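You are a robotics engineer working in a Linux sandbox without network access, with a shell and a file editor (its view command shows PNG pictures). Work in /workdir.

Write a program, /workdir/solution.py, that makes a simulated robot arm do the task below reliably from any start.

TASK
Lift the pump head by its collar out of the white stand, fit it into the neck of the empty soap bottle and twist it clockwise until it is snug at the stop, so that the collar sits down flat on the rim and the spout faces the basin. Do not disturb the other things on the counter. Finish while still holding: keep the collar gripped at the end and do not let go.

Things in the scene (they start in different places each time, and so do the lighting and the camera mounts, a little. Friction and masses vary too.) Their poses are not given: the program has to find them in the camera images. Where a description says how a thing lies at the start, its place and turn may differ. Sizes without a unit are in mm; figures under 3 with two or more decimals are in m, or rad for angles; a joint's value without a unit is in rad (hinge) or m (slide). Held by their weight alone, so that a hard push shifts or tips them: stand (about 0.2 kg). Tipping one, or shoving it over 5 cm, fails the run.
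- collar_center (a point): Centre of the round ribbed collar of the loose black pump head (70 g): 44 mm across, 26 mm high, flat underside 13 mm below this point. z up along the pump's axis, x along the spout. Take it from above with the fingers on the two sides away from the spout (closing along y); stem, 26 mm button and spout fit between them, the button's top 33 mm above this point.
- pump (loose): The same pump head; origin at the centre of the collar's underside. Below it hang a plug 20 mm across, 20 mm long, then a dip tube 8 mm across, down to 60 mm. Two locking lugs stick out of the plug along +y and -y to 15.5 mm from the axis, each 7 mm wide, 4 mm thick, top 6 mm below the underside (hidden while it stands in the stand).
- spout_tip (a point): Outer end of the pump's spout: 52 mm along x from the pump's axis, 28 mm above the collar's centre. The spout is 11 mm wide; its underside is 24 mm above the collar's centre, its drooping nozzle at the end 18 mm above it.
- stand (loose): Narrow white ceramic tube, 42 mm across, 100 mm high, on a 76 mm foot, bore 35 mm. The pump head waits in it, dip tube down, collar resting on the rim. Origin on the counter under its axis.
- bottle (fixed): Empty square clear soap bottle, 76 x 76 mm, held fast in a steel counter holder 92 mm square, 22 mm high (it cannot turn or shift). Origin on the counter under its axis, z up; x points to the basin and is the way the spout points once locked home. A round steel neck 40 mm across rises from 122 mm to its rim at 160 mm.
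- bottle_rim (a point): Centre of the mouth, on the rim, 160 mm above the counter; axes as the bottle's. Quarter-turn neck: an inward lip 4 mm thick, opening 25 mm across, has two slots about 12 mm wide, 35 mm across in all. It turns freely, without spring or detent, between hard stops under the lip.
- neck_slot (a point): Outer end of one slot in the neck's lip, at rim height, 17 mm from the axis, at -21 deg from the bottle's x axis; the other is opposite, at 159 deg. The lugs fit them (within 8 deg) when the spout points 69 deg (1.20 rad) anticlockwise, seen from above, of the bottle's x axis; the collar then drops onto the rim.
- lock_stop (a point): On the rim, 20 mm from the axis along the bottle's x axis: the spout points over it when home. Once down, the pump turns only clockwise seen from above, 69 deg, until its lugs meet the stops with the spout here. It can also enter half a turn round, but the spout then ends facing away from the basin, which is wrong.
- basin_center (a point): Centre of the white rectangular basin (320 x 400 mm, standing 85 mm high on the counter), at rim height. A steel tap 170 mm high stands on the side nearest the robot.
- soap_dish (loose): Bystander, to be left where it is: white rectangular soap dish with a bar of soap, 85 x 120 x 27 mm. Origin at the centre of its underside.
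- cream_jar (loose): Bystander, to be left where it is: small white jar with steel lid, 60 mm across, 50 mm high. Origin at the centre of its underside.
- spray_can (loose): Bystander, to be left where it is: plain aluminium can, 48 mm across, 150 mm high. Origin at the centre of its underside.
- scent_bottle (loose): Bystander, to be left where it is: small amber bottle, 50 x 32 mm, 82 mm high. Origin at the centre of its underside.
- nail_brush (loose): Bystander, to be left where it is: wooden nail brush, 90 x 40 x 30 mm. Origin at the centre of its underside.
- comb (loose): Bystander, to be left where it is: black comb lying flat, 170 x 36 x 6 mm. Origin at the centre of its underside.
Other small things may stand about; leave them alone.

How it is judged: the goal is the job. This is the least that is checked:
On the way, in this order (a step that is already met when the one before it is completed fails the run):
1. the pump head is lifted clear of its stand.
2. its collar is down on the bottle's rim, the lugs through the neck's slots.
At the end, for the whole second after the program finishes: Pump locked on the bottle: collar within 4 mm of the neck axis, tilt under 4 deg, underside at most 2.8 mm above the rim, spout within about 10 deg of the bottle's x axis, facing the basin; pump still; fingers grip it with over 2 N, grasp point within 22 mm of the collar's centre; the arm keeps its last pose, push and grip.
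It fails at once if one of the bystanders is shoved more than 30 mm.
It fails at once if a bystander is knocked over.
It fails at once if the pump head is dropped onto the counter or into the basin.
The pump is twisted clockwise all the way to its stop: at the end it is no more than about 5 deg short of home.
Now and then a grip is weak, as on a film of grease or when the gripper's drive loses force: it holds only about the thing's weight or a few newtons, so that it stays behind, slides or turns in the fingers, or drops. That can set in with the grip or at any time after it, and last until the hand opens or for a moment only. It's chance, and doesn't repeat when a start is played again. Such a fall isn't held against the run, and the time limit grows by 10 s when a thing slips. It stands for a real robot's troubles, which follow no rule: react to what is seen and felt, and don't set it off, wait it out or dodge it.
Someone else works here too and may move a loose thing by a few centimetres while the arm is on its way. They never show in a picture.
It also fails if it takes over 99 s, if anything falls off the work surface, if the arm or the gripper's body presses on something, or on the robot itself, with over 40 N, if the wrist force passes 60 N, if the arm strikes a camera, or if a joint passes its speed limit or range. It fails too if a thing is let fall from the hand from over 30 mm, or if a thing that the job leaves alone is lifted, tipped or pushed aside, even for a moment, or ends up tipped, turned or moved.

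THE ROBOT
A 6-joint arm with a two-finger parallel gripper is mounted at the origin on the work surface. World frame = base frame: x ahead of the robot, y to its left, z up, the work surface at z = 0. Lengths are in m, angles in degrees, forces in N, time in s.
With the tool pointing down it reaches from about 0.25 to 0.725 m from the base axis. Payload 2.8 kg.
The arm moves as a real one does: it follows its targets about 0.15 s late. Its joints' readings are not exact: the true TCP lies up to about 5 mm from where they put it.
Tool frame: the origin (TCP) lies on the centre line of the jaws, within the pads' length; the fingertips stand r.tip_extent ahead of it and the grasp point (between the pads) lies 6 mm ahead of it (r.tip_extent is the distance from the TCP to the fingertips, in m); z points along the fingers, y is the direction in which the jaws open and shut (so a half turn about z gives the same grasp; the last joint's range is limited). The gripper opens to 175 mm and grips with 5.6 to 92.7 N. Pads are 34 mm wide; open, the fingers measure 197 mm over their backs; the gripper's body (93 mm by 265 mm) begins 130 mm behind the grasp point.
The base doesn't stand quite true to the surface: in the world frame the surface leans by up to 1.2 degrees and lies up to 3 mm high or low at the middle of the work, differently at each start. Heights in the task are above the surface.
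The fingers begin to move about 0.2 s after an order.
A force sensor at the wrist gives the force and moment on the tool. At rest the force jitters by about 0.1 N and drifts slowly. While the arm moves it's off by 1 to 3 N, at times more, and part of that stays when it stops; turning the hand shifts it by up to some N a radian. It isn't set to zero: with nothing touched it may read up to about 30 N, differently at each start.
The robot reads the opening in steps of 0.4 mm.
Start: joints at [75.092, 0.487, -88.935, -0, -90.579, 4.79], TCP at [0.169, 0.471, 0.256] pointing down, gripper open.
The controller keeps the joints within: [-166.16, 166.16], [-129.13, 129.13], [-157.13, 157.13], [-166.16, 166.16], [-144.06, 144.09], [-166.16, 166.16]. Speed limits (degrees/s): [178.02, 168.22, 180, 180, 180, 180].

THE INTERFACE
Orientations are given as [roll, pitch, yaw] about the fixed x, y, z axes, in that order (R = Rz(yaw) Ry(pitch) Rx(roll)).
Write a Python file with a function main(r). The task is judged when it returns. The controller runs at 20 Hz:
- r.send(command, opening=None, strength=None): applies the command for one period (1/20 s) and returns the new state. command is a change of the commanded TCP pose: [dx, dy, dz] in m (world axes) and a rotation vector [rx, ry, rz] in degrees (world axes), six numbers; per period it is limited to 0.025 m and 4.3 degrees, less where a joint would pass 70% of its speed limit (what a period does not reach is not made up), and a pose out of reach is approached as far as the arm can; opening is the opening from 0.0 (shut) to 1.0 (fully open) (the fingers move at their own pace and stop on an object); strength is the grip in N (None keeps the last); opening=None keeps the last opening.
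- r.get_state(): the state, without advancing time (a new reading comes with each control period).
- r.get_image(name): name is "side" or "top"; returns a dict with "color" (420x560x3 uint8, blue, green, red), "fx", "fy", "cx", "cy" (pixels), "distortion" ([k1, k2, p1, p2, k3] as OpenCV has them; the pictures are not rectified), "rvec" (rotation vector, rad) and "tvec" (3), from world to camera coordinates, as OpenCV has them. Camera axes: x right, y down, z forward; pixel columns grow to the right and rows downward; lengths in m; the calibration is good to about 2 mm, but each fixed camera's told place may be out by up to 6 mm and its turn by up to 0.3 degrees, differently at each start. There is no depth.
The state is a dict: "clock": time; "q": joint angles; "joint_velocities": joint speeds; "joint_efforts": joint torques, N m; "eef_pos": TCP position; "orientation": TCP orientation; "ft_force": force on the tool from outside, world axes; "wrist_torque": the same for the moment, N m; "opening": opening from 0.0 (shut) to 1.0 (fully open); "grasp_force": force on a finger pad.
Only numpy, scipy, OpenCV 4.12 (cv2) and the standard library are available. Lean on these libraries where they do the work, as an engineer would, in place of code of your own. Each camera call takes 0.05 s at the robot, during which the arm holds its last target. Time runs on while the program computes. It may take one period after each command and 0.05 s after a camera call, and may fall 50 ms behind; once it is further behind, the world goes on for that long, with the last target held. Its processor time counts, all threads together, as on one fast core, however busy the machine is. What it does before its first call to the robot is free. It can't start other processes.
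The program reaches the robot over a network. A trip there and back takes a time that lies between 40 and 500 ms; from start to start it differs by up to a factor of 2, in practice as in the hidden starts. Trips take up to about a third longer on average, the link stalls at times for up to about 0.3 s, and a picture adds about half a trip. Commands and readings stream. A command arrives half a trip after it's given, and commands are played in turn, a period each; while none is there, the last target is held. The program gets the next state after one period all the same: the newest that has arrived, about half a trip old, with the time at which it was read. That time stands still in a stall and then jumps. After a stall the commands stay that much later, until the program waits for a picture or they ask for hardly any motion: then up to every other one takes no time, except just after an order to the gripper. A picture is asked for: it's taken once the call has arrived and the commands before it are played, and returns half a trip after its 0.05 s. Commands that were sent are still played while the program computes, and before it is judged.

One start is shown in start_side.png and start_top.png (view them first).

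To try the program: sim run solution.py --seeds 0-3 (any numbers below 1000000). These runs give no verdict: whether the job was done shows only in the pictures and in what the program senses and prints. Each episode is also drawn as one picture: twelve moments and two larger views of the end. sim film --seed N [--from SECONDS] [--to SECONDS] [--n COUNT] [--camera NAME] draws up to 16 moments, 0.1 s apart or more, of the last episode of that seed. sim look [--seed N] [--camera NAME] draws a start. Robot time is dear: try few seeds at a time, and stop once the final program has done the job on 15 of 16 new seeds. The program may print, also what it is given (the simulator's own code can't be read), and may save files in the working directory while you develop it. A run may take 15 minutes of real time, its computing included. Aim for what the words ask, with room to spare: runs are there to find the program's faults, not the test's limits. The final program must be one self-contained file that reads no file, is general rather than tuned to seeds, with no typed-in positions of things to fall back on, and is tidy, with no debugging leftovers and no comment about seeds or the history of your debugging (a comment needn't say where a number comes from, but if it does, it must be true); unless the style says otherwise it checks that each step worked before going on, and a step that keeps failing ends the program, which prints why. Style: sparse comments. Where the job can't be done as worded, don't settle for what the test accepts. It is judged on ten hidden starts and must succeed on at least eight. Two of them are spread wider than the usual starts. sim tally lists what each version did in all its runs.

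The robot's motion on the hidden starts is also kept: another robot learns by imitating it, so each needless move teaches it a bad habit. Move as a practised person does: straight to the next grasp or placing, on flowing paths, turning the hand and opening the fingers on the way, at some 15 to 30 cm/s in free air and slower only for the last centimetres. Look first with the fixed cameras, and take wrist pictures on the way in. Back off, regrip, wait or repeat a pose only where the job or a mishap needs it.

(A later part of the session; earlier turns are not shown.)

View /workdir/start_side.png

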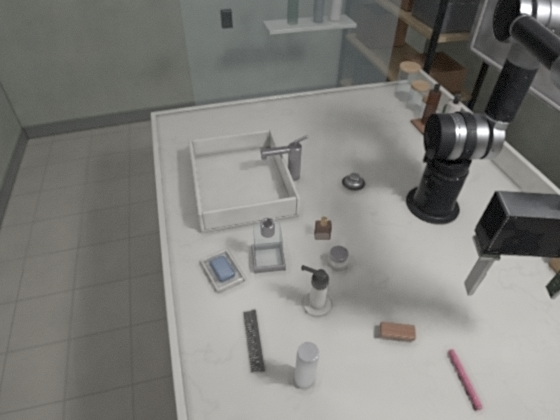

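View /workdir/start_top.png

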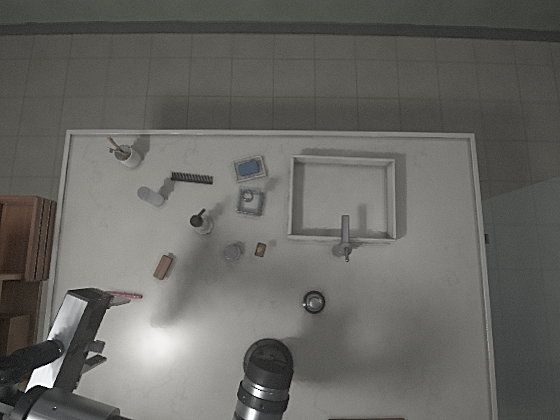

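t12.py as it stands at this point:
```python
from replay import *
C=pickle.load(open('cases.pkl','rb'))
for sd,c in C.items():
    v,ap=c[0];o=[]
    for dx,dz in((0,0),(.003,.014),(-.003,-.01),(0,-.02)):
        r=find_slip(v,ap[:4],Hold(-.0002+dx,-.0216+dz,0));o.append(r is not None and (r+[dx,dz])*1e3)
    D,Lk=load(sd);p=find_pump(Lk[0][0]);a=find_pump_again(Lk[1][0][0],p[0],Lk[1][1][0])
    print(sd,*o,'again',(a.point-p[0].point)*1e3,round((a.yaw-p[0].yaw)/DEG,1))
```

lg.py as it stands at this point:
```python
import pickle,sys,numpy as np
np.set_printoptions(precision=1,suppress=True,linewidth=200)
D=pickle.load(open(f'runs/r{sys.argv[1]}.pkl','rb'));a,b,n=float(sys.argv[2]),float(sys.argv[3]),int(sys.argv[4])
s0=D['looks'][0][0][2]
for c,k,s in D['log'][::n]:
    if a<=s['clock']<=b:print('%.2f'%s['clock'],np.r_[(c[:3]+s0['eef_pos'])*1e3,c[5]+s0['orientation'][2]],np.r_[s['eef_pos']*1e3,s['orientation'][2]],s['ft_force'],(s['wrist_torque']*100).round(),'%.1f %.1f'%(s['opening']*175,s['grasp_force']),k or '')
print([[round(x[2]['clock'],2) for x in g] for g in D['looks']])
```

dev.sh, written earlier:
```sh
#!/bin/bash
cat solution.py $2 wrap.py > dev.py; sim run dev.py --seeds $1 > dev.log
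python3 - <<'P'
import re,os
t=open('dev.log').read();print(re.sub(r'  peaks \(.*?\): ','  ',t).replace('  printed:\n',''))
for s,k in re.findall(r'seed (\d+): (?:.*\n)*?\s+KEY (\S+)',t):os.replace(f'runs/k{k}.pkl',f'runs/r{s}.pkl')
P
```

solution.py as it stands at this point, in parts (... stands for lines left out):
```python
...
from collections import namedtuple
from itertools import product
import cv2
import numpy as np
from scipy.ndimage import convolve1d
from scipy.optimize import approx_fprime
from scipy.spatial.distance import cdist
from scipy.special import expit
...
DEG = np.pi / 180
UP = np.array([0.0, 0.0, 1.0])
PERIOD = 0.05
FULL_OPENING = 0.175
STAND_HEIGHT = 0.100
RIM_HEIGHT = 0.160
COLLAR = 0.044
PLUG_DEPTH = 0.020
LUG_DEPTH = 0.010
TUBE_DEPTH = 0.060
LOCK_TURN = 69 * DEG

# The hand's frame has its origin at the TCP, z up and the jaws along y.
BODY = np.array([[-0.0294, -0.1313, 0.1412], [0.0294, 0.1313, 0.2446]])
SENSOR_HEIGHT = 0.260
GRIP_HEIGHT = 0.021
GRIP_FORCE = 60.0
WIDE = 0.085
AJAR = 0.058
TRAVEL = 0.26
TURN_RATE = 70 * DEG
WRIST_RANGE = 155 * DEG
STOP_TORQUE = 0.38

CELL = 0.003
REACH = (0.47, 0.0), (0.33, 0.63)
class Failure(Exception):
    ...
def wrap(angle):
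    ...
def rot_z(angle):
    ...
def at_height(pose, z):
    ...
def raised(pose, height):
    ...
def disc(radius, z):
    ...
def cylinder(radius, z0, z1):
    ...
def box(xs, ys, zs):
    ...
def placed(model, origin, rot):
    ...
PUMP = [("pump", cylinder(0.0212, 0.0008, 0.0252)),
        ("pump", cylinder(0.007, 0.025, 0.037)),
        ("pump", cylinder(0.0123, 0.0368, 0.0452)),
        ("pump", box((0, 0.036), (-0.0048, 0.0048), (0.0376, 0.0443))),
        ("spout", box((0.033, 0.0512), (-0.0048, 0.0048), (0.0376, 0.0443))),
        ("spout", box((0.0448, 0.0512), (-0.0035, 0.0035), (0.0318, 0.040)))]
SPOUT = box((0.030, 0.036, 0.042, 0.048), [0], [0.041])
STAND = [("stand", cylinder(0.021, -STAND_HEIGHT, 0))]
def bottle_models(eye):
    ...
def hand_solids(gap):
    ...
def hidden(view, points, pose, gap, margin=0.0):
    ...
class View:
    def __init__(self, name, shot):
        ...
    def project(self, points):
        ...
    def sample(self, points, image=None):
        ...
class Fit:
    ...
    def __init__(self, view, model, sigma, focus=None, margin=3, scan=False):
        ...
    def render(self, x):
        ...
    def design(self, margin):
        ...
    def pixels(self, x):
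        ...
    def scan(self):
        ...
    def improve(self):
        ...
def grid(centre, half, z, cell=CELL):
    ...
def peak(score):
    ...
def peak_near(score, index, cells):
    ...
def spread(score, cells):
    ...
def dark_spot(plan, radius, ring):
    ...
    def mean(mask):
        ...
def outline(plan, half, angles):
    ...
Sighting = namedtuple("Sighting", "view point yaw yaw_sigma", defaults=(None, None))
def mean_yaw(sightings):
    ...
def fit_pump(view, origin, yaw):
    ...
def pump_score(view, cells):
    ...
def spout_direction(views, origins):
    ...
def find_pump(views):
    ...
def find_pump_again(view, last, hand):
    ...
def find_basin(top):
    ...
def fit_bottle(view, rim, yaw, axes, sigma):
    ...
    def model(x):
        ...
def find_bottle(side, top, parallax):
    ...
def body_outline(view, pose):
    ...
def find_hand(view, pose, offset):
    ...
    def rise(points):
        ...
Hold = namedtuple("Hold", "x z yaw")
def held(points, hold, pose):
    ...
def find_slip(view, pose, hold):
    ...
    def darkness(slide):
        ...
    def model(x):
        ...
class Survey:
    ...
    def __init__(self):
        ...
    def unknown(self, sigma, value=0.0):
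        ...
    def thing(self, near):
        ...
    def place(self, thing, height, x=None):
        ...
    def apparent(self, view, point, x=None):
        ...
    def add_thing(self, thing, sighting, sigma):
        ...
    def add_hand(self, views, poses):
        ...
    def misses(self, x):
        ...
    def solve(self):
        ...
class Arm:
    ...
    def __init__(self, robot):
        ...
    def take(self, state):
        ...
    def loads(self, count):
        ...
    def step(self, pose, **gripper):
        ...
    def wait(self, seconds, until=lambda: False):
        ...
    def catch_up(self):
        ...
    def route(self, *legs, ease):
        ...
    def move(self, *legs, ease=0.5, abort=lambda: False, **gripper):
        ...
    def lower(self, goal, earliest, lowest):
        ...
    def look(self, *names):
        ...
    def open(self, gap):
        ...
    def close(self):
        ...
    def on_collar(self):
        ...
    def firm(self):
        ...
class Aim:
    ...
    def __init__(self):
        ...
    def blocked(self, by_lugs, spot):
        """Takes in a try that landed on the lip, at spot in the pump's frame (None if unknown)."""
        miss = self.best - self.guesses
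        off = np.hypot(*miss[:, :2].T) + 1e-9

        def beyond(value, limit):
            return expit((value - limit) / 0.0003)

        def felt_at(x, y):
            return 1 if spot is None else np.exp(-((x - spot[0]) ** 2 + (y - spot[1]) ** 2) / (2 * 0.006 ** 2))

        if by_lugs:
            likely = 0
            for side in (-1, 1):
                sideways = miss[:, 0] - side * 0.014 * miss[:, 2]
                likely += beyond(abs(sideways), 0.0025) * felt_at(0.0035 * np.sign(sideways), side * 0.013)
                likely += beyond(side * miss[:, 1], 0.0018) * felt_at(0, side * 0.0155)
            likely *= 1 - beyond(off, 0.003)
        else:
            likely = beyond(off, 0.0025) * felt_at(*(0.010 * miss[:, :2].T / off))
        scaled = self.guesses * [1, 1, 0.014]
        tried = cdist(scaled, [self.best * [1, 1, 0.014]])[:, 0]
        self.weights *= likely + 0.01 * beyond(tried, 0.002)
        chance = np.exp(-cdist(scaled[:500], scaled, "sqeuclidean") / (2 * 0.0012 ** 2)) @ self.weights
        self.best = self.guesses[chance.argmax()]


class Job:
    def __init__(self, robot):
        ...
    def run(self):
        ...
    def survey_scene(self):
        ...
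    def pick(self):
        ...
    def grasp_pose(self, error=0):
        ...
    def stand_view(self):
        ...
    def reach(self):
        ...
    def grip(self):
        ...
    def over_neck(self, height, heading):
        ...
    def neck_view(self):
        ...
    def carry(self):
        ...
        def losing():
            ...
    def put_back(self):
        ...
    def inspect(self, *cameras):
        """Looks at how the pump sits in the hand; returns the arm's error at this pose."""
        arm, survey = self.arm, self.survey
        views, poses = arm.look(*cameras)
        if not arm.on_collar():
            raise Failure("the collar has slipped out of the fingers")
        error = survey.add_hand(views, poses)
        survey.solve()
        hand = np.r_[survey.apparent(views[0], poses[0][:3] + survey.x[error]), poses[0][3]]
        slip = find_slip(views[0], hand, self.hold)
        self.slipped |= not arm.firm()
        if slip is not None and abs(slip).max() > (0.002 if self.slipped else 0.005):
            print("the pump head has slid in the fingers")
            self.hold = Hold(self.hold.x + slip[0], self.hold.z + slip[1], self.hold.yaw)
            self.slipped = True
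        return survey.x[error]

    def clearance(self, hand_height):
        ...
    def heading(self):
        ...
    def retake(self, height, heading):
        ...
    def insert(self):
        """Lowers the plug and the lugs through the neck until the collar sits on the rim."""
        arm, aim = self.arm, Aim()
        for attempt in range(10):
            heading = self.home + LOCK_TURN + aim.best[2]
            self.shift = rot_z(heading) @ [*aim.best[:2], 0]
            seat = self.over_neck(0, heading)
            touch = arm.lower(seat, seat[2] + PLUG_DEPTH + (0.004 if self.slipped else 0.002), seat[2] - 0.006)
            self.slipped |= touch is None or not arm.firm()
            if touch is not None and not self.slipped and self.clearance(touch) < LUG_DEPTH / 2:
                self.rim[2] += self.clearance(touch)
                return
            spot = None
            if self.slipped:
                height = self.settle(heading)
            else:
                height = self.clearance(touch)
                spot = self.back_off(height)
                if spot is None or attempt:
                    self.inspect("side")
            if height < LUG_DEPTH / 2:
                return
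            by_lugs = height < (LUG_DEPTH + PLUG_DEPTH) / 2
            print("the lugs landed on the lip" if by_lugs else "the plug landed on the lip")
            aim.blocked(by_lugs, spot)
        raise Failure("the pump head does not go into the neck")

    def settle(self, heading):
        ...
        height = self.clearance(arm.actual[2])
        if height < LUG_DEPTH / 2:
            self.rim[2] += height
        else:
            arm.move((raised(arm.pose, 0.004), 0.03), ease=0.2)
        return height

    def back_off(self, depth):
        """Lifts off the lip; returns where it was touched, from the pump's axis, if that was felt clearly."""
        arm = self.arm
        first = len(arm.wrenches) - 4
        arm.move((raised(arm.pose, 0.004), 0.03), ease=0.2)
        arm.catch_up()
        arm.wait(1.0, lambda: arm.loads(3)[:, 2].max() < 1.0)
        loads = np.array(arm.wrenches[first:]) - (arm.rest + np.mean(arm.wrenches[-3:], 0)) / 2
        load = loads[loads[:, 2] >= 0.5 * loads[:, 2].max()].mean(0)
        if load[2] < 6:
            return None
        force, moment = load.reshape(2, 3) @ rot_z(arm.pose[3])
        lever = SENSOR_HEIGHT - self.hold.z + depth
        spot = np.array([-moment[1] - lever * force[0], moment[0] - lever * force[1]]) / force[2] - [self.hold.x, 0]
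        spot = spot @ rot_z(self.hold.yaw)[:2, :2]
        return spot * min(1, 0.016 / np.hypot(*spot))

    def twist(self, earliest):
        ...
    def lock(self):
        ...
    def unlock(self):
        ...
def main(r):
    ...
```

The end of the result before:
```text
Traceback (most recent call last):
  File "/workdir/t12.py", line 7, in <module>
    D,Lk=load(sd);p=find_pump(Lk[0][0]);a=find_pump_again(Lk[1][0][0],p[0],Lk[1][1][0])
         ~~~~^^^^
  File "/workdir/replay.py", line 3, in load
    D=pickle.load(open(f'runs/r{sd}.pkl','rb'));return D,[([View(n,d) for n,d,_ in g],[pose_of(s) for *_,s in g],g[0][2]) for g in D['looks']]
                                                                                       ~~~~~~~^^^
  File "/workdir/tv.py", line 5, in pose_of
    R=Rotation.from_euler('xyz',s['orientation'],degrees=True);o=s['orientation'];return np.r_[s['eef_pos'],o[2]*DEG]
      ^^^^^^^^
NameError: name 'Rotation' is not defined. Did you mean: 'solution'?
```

```bash
cd /workdir; python3 - <<'E'
s=open('solution.py').read()
def cut(a,b,new):
    global s
    i=s.index(a);j=s.index(b,i) if b else len(s);s=s[:i]+new+s[j:]
cut("            self.slipped |= touch is None","    def back_off",'''            height = PLUG_DEPTH if touch is None else self.clearance(touch)
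            if height < LUG_DEPTH / 2:
                if self.slipped or not arm.firm():
                    self.retake(0, heading)
                else:
                    self.rim[2] += height
                return
            spot = self.back_off(height) if touch is not None and arm.firm() else None
            if spot is None:
                # Too weak a grip to push with. Let go, the pump may stay where it is or drop in.
                self.retake(height / 2, heading)
                self.slipped = True
            else:
                by_lugs = height < (LUG_DEPTH + PLUG_DEPTH) / 2
                print("the lugs landed on the lip" if by_lugs else "the plug landed on the lip")
                aim.blocked(by_lugs, spot)
            if self.slipped or attempt % 3 == 2:
                self.inspect("side")
        raise Failure("the pump head does not go into the neck")

''')
s=s.replace("return 1 if spot is None else np.exp","return np.exp").replace(" (None if unknown).",".")
s=s.replace("if load[2] < 6:","if load[2] < 4.5:")
open('solution.py','w').write(s)
E
sed -i 's/R=Rotation.from_euler([^;]*;//' tv.py; sed -i "/'settle'/d" wrap.py
OPENBLAS_NUM_THREADS=1 python3 t12.py && ./dev.sh 11-13 | grep -v drawn
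```

```text
1 [ 0.4 -0.4] [ 0.4 -0.6] [ 0.3 -0.5] [ 0.4 -0.4] again [-0.   0.4  0. ] -0.8
2 [ 0.1 -0.7] [ 0.1 -0.6] [-0.2 -0.4] [ 0.1 -0.7] again [-0.1 -0.1  0. ] 0.1
4 [-1.1 -0. ] [-1.1 -0.1] [-1.3 -0. ] [-1.1 -0. ] again [0.  0.1 0. ] 0.2
5 [-1.6  3.5] [-0.9  2.7] [-1.3  2.7] [-0.9  2.7] again [-0.6 -0.9  0. ] -0.8
6 [-0.9  0.1] [-0.8 -0.1] [-0.9  0.1] [-0.8 -0.1] again [0.  0.3 0. ] -0.2
7 [1.1 1.2] [1.1 1.1] [1.1 0.9] [1.1 1.2] again [0. 0. 0.] -0.0
8 [-1.9 -1. ] [-1.8 -1. ] [-1.9 -1. ] [-1.9 -1. ] again [-0.1 -0.1  0. ] -0.1
9 [ 0.4 -2.5] [ 0.5 -2.7] [ 0.4 -2.6] [ 0.4 -2.5] again [0.4 0.  0. ] 0.1
10 [-0.   0.7] [0.  0.7] [-0.   0.8] [-0.   0.7] again [-0.1  0.4  0. ] -0.2
11 [0.6 0.1] [0.9 0.1] [ 0.4 -0. ] [0.6 0.1] again [-0.1  0.1  0. ] 0.1
12 [ 0.2 -3. ] [ 0.2 -2.9] [ 0.2 -3. ] [ 0.2 -3. ] again [ 0. -0.  0.] 0.1
13 [-0.8 -0.1] [-0.7 -0.3] [-0.8 -0.1] [-0.8 -0.1] again [-0.5 -0.5  0. ] -0.1
14 [-0.6 -1.3] [-0.6 -1.3] [-0.7 -1.4] [-0.6 -1.3] again [-0.  0.  0.] 0.0
15 [ 0. -2.] [ 0.  -1.8] [ 0. -2.] [ 0. -2.] again [-0.1  0.   0. ] 0.0
16 [-0.2 -0.4] [-0.2 -0.4] [-0.3 -0.4] [-0.2 -0.4] again [0.2 0.2 0. ] 0.1
17 [-0.3  2.9] [-0.8  3. ] [-0.8  3. ] [-0.3  2.9] again [0.2 0.3 0. ] -0.7
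seed 11: ran (40.51 s, 0.75 s of it while the program computed)
  {'wrist_N': 25.5, 'joint_speed': 0.39}
     . find_pump_again (array([-0.06,  0.11]), 0.1)
    no sure hold on the pump head: taking it again
     . lower (21.3167, 0.7000000000000001, 0.8, array([0., 0., 0.]))
     . find_slip [0.15 0.18]
     . lower (34.0583, 0.75, 1.3, array([0., 0., 0.]))
     . twist (37.2667, -4.8)
     . lock (True, -5.3, array([ 2.29,  5.28,  6.97,  1.49, -0.77,  0.41]))
    the pump head is locked on the bottle
     . end 38.1167
    KEY 0.5022
seed 12: ran (25.66 s, 0.72 s of it while the program computed)
  {'wrist_N': 28.94, 'joint_speed': 0.39}
     . find_pump_again (array([ 0.02, -0.03]), 0.1)
     . find_slip [-0.03 -3.12]
     . lower (14.725, 0.55, 18.1, array([0., 0., 0.]))
     . back_off [-4.32  4.91]
    the plug landed on the lip
     . lower (20.7667, 0.55, -1.8, array([-1.46, -2.78,  0.  ]))
     . twist (22.875, -0.9)
     . lock (True, -1.5, array([-1.23, -5.43, 16.24, -1.31,  0.11,  0.29]))
    the pump head is locked on the bottle
     . end 23.525
    KEY 0.5368
seed 13: ran (21.18 s, 0.9 s of it while the program computed)
  {'wrist_N': 26.42, 'joint_speed': 0.39}
     . find_pump_again (array([-0.47, -0.42]), -0.1)
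     . find_slip [-0.9  -0.12]
     . lower (16.5, 0.5, 1.4, array([0., 0., 0.]))
     . twist (18.5667, 0.9)
     . lock (True, 0.1, array([ 0.82,  1.32, 17.22,  0.68, -0.03,  0.58]))
    the pump head is locked on the bottle
     . end 19.1667
    KEY 0.5266
3 run
```

```bash
cd /workdir; python3 lg.py 11 9 27 6 | cut -c1-150; ls -t pics | head -3
```

```text
9.26 [641.9 250.  117.6 -58.6] [642.1 250.4 118.4 -58.6] [-6.8  4.7 -4.8] [ 1.  1. -2.] 53.4 0.0 
9.53 [641.9 250.  117.6 -58.6] [642.2 250.4 118.4 -58.6] [-7.   4.5 -3.8] [-4.  3. -1.] 43.1 60.0 
9.83 [641.9 250.  124.  -58.6] [642.1 250.4 118.4 -58.6] [-7.1  4.5 -3.6] [-3.  3. -1.] 43.1 60.0 
10.16 [641.9 250.  159.8 -58.6] [642.1 250.4 118.4 -58.6] [-6.7  4.8 -2.4] [ 6. -8.  0.] 43.1 60.0 
10.43 [641.9 250.  187.7 -58.6] [642.1 250.4 118.3 -58.6] [-6.8  4.8 -3.2] [ 4. -3. -2.] 43.4 22.4 
10.75 [641.9 250.  187.7 -58.6] [641.3 250.  139.5 -58.6] [-7.   4.6 -6.7] [ 1. -0. -1.] 43.4 22.4 
11.07 [641.9 250.  187.7 -58.6] [643.3 250.9 186.7 -58.6] [-6.8  5.  -3.6] [ 2. -1. -1.] 43.4 22.4 
11.35 [641.9 250.  181.5 -58.6] [641.7 250.2 188.  -58.6] [-6.7  4.8 -5.7] [ 0.  2. -2.] 43.4 22.4 
11.67 [641.9 250.  162.8 -58.6] [642.  250.3 188.4 -58.6] [-6.7  4.7 -5.9] [ 0.  2. -1.] 43.4 22.4 
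11.96 [641.9 250.  160.5 -58.6] [642.1 250.1 187.3 -58.6] [-7.   4.6 -4.4] [ 1.  2. -0.] 43.4 22.4 
12.19 [641.9 250.  158.8 -58.6] [642.  250.2 172.6 -58.6] [-6.7  5.  -5.9] [ 0.  2. -1.] 43.4 22.4 
12.55 [641.9 250.  157.7 -58.6] [642.2 250.2 162.3 -58.6] [-7.   4.8 -5.4] [ 0.  0. -1.] 43.4 22.4 
12.82 [641.9 250.  156.1 -58.6] [642.1 250.2 160.4 -58.6] [-6.7  4.9 -5.6] [-0.  1. -1.] 43.4 22.4 
13.11 [641.9 250.  154.5 -58.6] [642.1 250.2 158.8 -58.6] [-6.9  4.9 -5.4] [ 2.  0. -0.] 43.4 22.4 
13.46 [641.9 250.  152.9 -58.6] [642.1 250.2 157.1 -58.6] [-6.8  5.  -5.6] [ 0.  1. -1.] 43.4 22.4 
13.76 [641.9 250.  151.5 -58.6] [642.1 250.2 156.  -58.6] [-6.9  4.8 -5.5] [ 1.  2. -1.] 43.4 22.4 
14.03 [641.9 250.  149.9 -58.6] [642.1 250.2 154.4 -58.6] [-6.9  5.  -5.4] [ 1.  2. -0.] 43.4 22.4 
14.35 [641.9 250.  148.2 -58.6] [642.1 250.2 152.7 -58.6] [-6.9  5.1 -5.6] [-1.  1. -1.] 43.4 22.4 
14.62 [641.9 250.  146.9 -58.6] [642.1 250.2 151.3 -58.6] [-6.8  4.8 -5.4] [ 0.  1. -1.] 43.4 22.4 
14.96 [641.9 250.  145.3 -58.6] [642.1 250.2 149.4 -58.6] [-6.7  5.  -5.2] [ 1.  1. -1.] 43.4 22.4 
15.26 [641.9 250.  143.6 -58.6] [642.1 250.2 148.  -58.6] [-6.9  4.9 -5.3] [-0. -1. -1.] 43.4 22.4 
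15.57 [641.9 250.  142.  -58.6] [642.1 250.2 146.4 -58.6] [-6.8  4.9 -5.5] [ 0.  2. -2.] 43.4 22.4 
15.87 [641.9 250.  140.4 -58.6] [642.1 250.2 144.8 -58.6] [-6.7  4.6 -5.3] [-0.  1. -1.] 43.4 22.4 
16.09 [641.9 250.  138.7 -58.6] [642.1 250.2 143.6 -58.6] [-6.8  5.  -5.5] [ 1.  1. -1.] 43.4 22.4 
16.43 [641.9 250.  137.4 -58.6] [642.  250.3 141.8 -58.6] [-7.   5.  -5.3] [ 1.  2. -1.] 43.4 22.4 
16.77 [641.9 250.  135.8 -58.6] [642.  250.3 140.  -58.6] [-7.   4.8 -5.5] [ 1.  1. -1.] 43.4 22.4 
17.06 [641.9 250.  134.1 -58.6] [642.  250.3 138.4 -58.6] [-6.9  4.6 -5.6] [ 1.  0. -1.] 43.4 22.4 
17.37 [641.9 250.  132.5 -58.6] [642.  250.3 136.8 -58.6] [-7.1  4.8 -5.7] [ 2. -0. -1.] 43.4 22.4 
17.66 [641.9 250.  130.9 -58.6] [642.  250.3 135.4 -58.6] [-6.7  4.6 -5.7] [ 1.  1. -0.] 43.4 22.4 
17.92 [641.9 250.  129.5 -58.6] [642.  250.3 134.1 -58.6] [-6.9  4.8 -5.3] [ 1.  1. -1.] 43.4 22.4 
18.23 [641.9 250.  127.9 -58.6] [642.  250.3 132.4 -58.6] [-6.7  4.7 -5.8] [ 1.  1. -1.] 43.4 22.4 
18.56 [641.9 250.  126.3 -58.6] [642.  250.3 130.6 -58.6] [-6.7  4.7 -5.5] [-1.  1. -1.] 43.4 22.4 
18.85 [641.9 250.  124.6 -58.6] [642.  250.3 129.  -58.6] [-6.8  4.9 -5.3] [-1.  1. -1.] 43.4 22.4 
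19.11 [641.9 250.  123.  -58.6] [642.  250.3 127.7 -58.6] [-7.2  4.8 -5.3] [ 1.  1. -1.] 43.4 22.4 
19.43 [641.9 250.  121.4 -58.6] [642.  250.3 126.  -58.6] [-6.8  5.  -5.6] [0. 1. 1.] 43.4 22.4 
19.75 [641.9 250.  120.  -58.6] [642.  250.3 124.3 -58.6] [-6.7  4.7 -5.6] [-0.  0. -1.] 43.4 22.4 
20.07 [641.9 250.  118.8 -58.6] [642.  250.3 122.6 -58.6] [-7.   4.5 -5.5] [-0.  1. -2.] 43.4 22.4 
20.29 [641.9 250.  117.7 -58.6] [642.  250.3 121.4 -58.6] [-6.8  4.8 -5.4] [ 1.  1. -0.] 43.4 22.4 
20.66 [641.9 250.  116.5 -58.6] [642.  250.3 119.7 -58.6] [-6.9  4.7 -5.5] [ 1.  1. -2.] 43.4 22.4 
20.93 [641.9 250.  115.7 -58.6] [642.  250.3 118.7 -58.6] [-7.   4.8 -5.3] [ 1.  1. -1.] 43.4 22.4 
21.27 [641.9 250.  118.3 -58.6] [642.1 250.4 118.  -58.6] [-7.1  4.5 -2.9] [-6.  8. -2.] 43.4 22.4 
21.55 [641.9 250.  118.4 -58.6] [642.1 250.4 116.6 -58.6] [-6.9  4.7 -3.1] [ 1. -4. -1.] 43.4 22.4 
21.86 [641.9 250.  118.4 -58.6] [642.1 250.4 116.3 -58.6] [-6.8  4.9 -3.2] [ 4. -9. -1.] 43.4 22.4 
22.15 [641.9 250.  118.4 -58.6] [641.7 250.2 117.3 -58.6] [-6.7  4.8 -4.8] [ 2. -0. -1.] 54.9 0.0 
22.46 [641.9 250.  117.6 -58.6] [641.8 250.2 118.  -58.6] [-6.7  4.8 -5. ] [-0.  1. -1.] 58.2 0.0 {'opening': 0.0, 'strength': 60.0}
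22.76 [641.9 250.  117.6 -58.6] [641.9 250.2 118.2 -58.6] [-6.7  4.8 -5. ] [-1.  2. -1.] 58.2 0.0 
23.02 [641.9 250.  117.6 -58.6] [641.9 250.3 118.7 -58.6] [-6.8  4.8 -5. ] [ 0.  2. -1.] 58.2 0.0 
23.32 [641.9 250.  117.6 -58.6] [642.  250.3 118.7 -58.6] [-6.8  4.7 -4.7] [ 1. -0. -0.] 43.1 60.0 
23.63 [641.9 250.  118.7 -58.6] [642.  250.3 118.7 -58.6] [-6.8  4.7 -4.8] [ 2.  1. -1.] 43.1 60.0 
23.96 [641.9 250.  137.4 -58.6] [642.1 250.4 118.7 -58.6] [-7.2  4.6 -3. ] [-3. 11. -0.] 43.1 60.0 
24.26 [641.9 250.  187.7 -58.6] [642.1 250.4 118.7 -58.6] [-7.1  4.6 -4.2] [-2.  7. -2.] 43.1 60.0 
24.56 [632.7 242.1 238.3 -56.4] [641.5 250.1 128.3 -58.6] [-7.2  4.8 -5.8] [ 0.  5. -1.] 43.1 60.0 
24.83 [588.  204.  253.  -46.1] [642.1 250.3 162.9 -58.6] [-7.3  4.2 -5.9] [ 0. -1. -3.] 43.1 60.0 
25.15 [528.8 153.5 253.2 -32.5] [639.6 249.1 220.7 -57.7] [-6.   4.9 -5.2] [ 9. -6. -2.] 43.1 60.0 
25.43 [475.5 108.  253.2 -20.2] [615.  228.  250.4 -52. ] [-7.2  5.3 -5.5] [ 5. -2. -1.] 43.1 60.0 
25.77 [456.   91.4 253.2 -15.7] [552.9 175.2 256.8 -38.1] [-6.6  5.9 -5.4] [-2.  2.  1.] 43.1 60.0 
26.05 [455.5  90.9 253.2 -15.6] [498.  128.3 257.  -25.5] [-7.7  4.2 -6.1] [-8.  7.  4.] 43.1 60.0 
[[0.53, 1.42], [5.51, 6.35], [26.93, 27.77], [38.94]]
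film_47_13.png
film_47_12.png
film_47_11.png
```

```bash
cd /workdir; python3 - <<'E'
s=open('solution.py').read()
def rep(a,b):
    global s
    assert a in s,a
    s=s.replace(a,b)
rep("AJAR = 0.058","AJAR = 0.064")
rep('''        if not arm.on_collar():
            raise Failure("the collar has slipped out of the fingers")
''','')
rep("slip = find_slip(views[0], hand, self.hold)","slip = find_slip(views[0], hand, self.hold) if arm.on_collar() else None")
rep('''            touch = arm.lower(seat, seat[2] + PLUG_DEPTH + (0.004 if self.slipped else 0.002), seat[2] - 0.006)
''','''            touch = None
            if arm.on_collar():
                touch = arm.lower(seat, seat[2] + PLUG_DEPTH + (0.004 if self.slipped else 0.002), seat[2] - 0.006)
            elif arm.gap > 0.01:
                arm.lower(seat, arm.pose[2], seat[2] + PLUG_DEPTH)
''')
rep('''                # Too weak a grip to push with. Let go, the pump may stay where it is or drop in.
                self.retake(height / 2, heading)''','''                # The grip has given way. When let go, the pump may stay on the lip or drop in.
                self.retake(min(height / 2, LUG_DEPTH), heading)''')
open('solution.py','w').write(s)
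E
cat > fbase.py <<'E'

def weak_when(cond,opening=None):
    st={'done':False}
    def hook(s,k):
        if not st['done'] and _J and cond(_J[0]):
            st['done']=True;print(' ! weak',s.log[-1][2]['clock']);return dict(k,strength=5.6,**({'opening':opening} if opening else {}))
        return k
    return hook
def offset(d,yaw=0):
    f=Job.insert
    def g(s):
        if not hasattr(s,'_o'):s._o=1;s.rim=s.rim+d;s.hold=s.hold._replace(yaw=s.hold.yaw+yaw*DEG)
        return f(s)
    Job.insert=g
E
(cat fbase.py; echo "offset([.0035,.002,0],5)") > f1.py
(cat fbase.py; echo "offset([0,-.004,0]);FAULT={'hook':weak_when(lambda j:hasattr(j,'hold') and j.arm.pose[1]<j.grasp[1]-.05)}") > f2.py
(cat fbase.py; echo "FAULT={'hook':weak_when(lambda j:hasattr(j,'hold') and j.arm.pose[2]<.19 and j.arm.pose[1]<j.grasp[1]-.05 and j.arm.pose[3]<j.home+.7)}") > f3.py
./dev.sh 6-6 f1.py | grep -v drawn; ./dev.sh 10-10 f2.py | grep -v drawn; ./dev.sh 13-13 f3.py | grep -v drawn
```

```text
seed 6: ran (24.27 s, 0.78 s of it while the program computed)
  {'wrist_N': 29.21, 'joint_speed': 0.39}
     . find_pump_again (array([0.05, 0.25]), -0.2)
     . find_slip [-0.2   0.34]
     . lower (14.1583, 0.5, 19.3, array([0., 0., 0.]))
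     . back_off [2.75 4.41]
    the plug landed on the lip
     . lower (19.5667, 0.5, -0.2, array([-1.75, -2.31,  0.  ]))
     . twist (21.6583, 0.6)
     . lock (True, -0.6, array([ 1.81,  3.28, 15.03,  1.07, -0.48,  0.33]))
    the pump head is locked on the bottle
     . end 22.2667
    KEY 0.5155
1 run

seed 10: ran (47.14 s, 1.02 s of it while the program computed)
  {'wrist_N': 31.42, 'joint_speed': 0.39}
     . find_pump_again (array([-0.14,  0.36]), -0.2)
     ! weak 8.8417
     . find_slip [ 0.51 -6.02]
    the pump head has slid in the fingers
     . lower (14.3833, 0.55, 17.5, array([0., 0., 0.]))
    renewing the grip
     . find_slip False
     . lower (18.3333, 0.55, 8.8, array([0., 0., 0.]))
     . back_off [-0.31 -9.76]
    the lugs landed on the lip
     . find_slip False
     . lower (21.7, 0.55, 8.8, array([0.45, 2.12, 0.  ]))
     . back_off [-0.25 -1.11]
    the lugs landed on the lip
     . find_slip False
     . lower (25.1583, 0.55, 8.8, array([1.58, 1.15, 0.  ]))
     . back_off [ 0.6  -5.34]
    the lugs landed on the lip
     . find_slip False
     . lower (28.6167, 0.55, 8.8, array([-0.89,  1.58,  0.  ]))
     . back_off [-4.26 -9.93]
    the lugs landed on the lip
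     . find_slip False
     . lower (31.5917, 0.55, 13.0, array([1.58, 2.05, 0.  ]))
     . back_off [-2.12  2.23]
    the lugs landed on the lip
     . find_slip [-1.43 -8.18]
    the pump head has slid in the fingers
     . lower (34.275, 0.55, 7.8, array([1.39, 2.89, 0.  ]))
     . back_off False
    renewing the grip
     . find_slip False
     . lower (40.2417, 0.55, 4.3, array([1.39, 2.89, 0.  ]))
    renewing the grip
     . twist (44.3583, -1.8)
     . lock (True, -2.4, array([-1.59,  0.74, 11.34,  0.6 ,  0.91,  0.39]))
    the pump head is locked on the bottle
     . end 45.0583
    KEY 0.5329
1 run

seed 13: ran (24.14 s, 0.85 s of it while the program computed)
  {'wrist_N': 27.65, 'joint_speed': 0.39}
     . find_pump_again (array([-0.45, -0.42]), -0.1)
     . find_slip [-0.83 -0.07]
     . lower (16.4917, 0.5, 1.5, array([0., 0., 0.]))
     ! weak 17.0833
     . twist (18.55, 0.9)
    renewing the grip
     . twist (21.4417, 12.0)
     . lock (True, 12.0, array([ 0.8 , -1.16,  7.74, -0.1 , -0.18,  0.52]))
    the pump head is locked on the bottle
     . end 22.05
    KEY 0.5266
1 run
```

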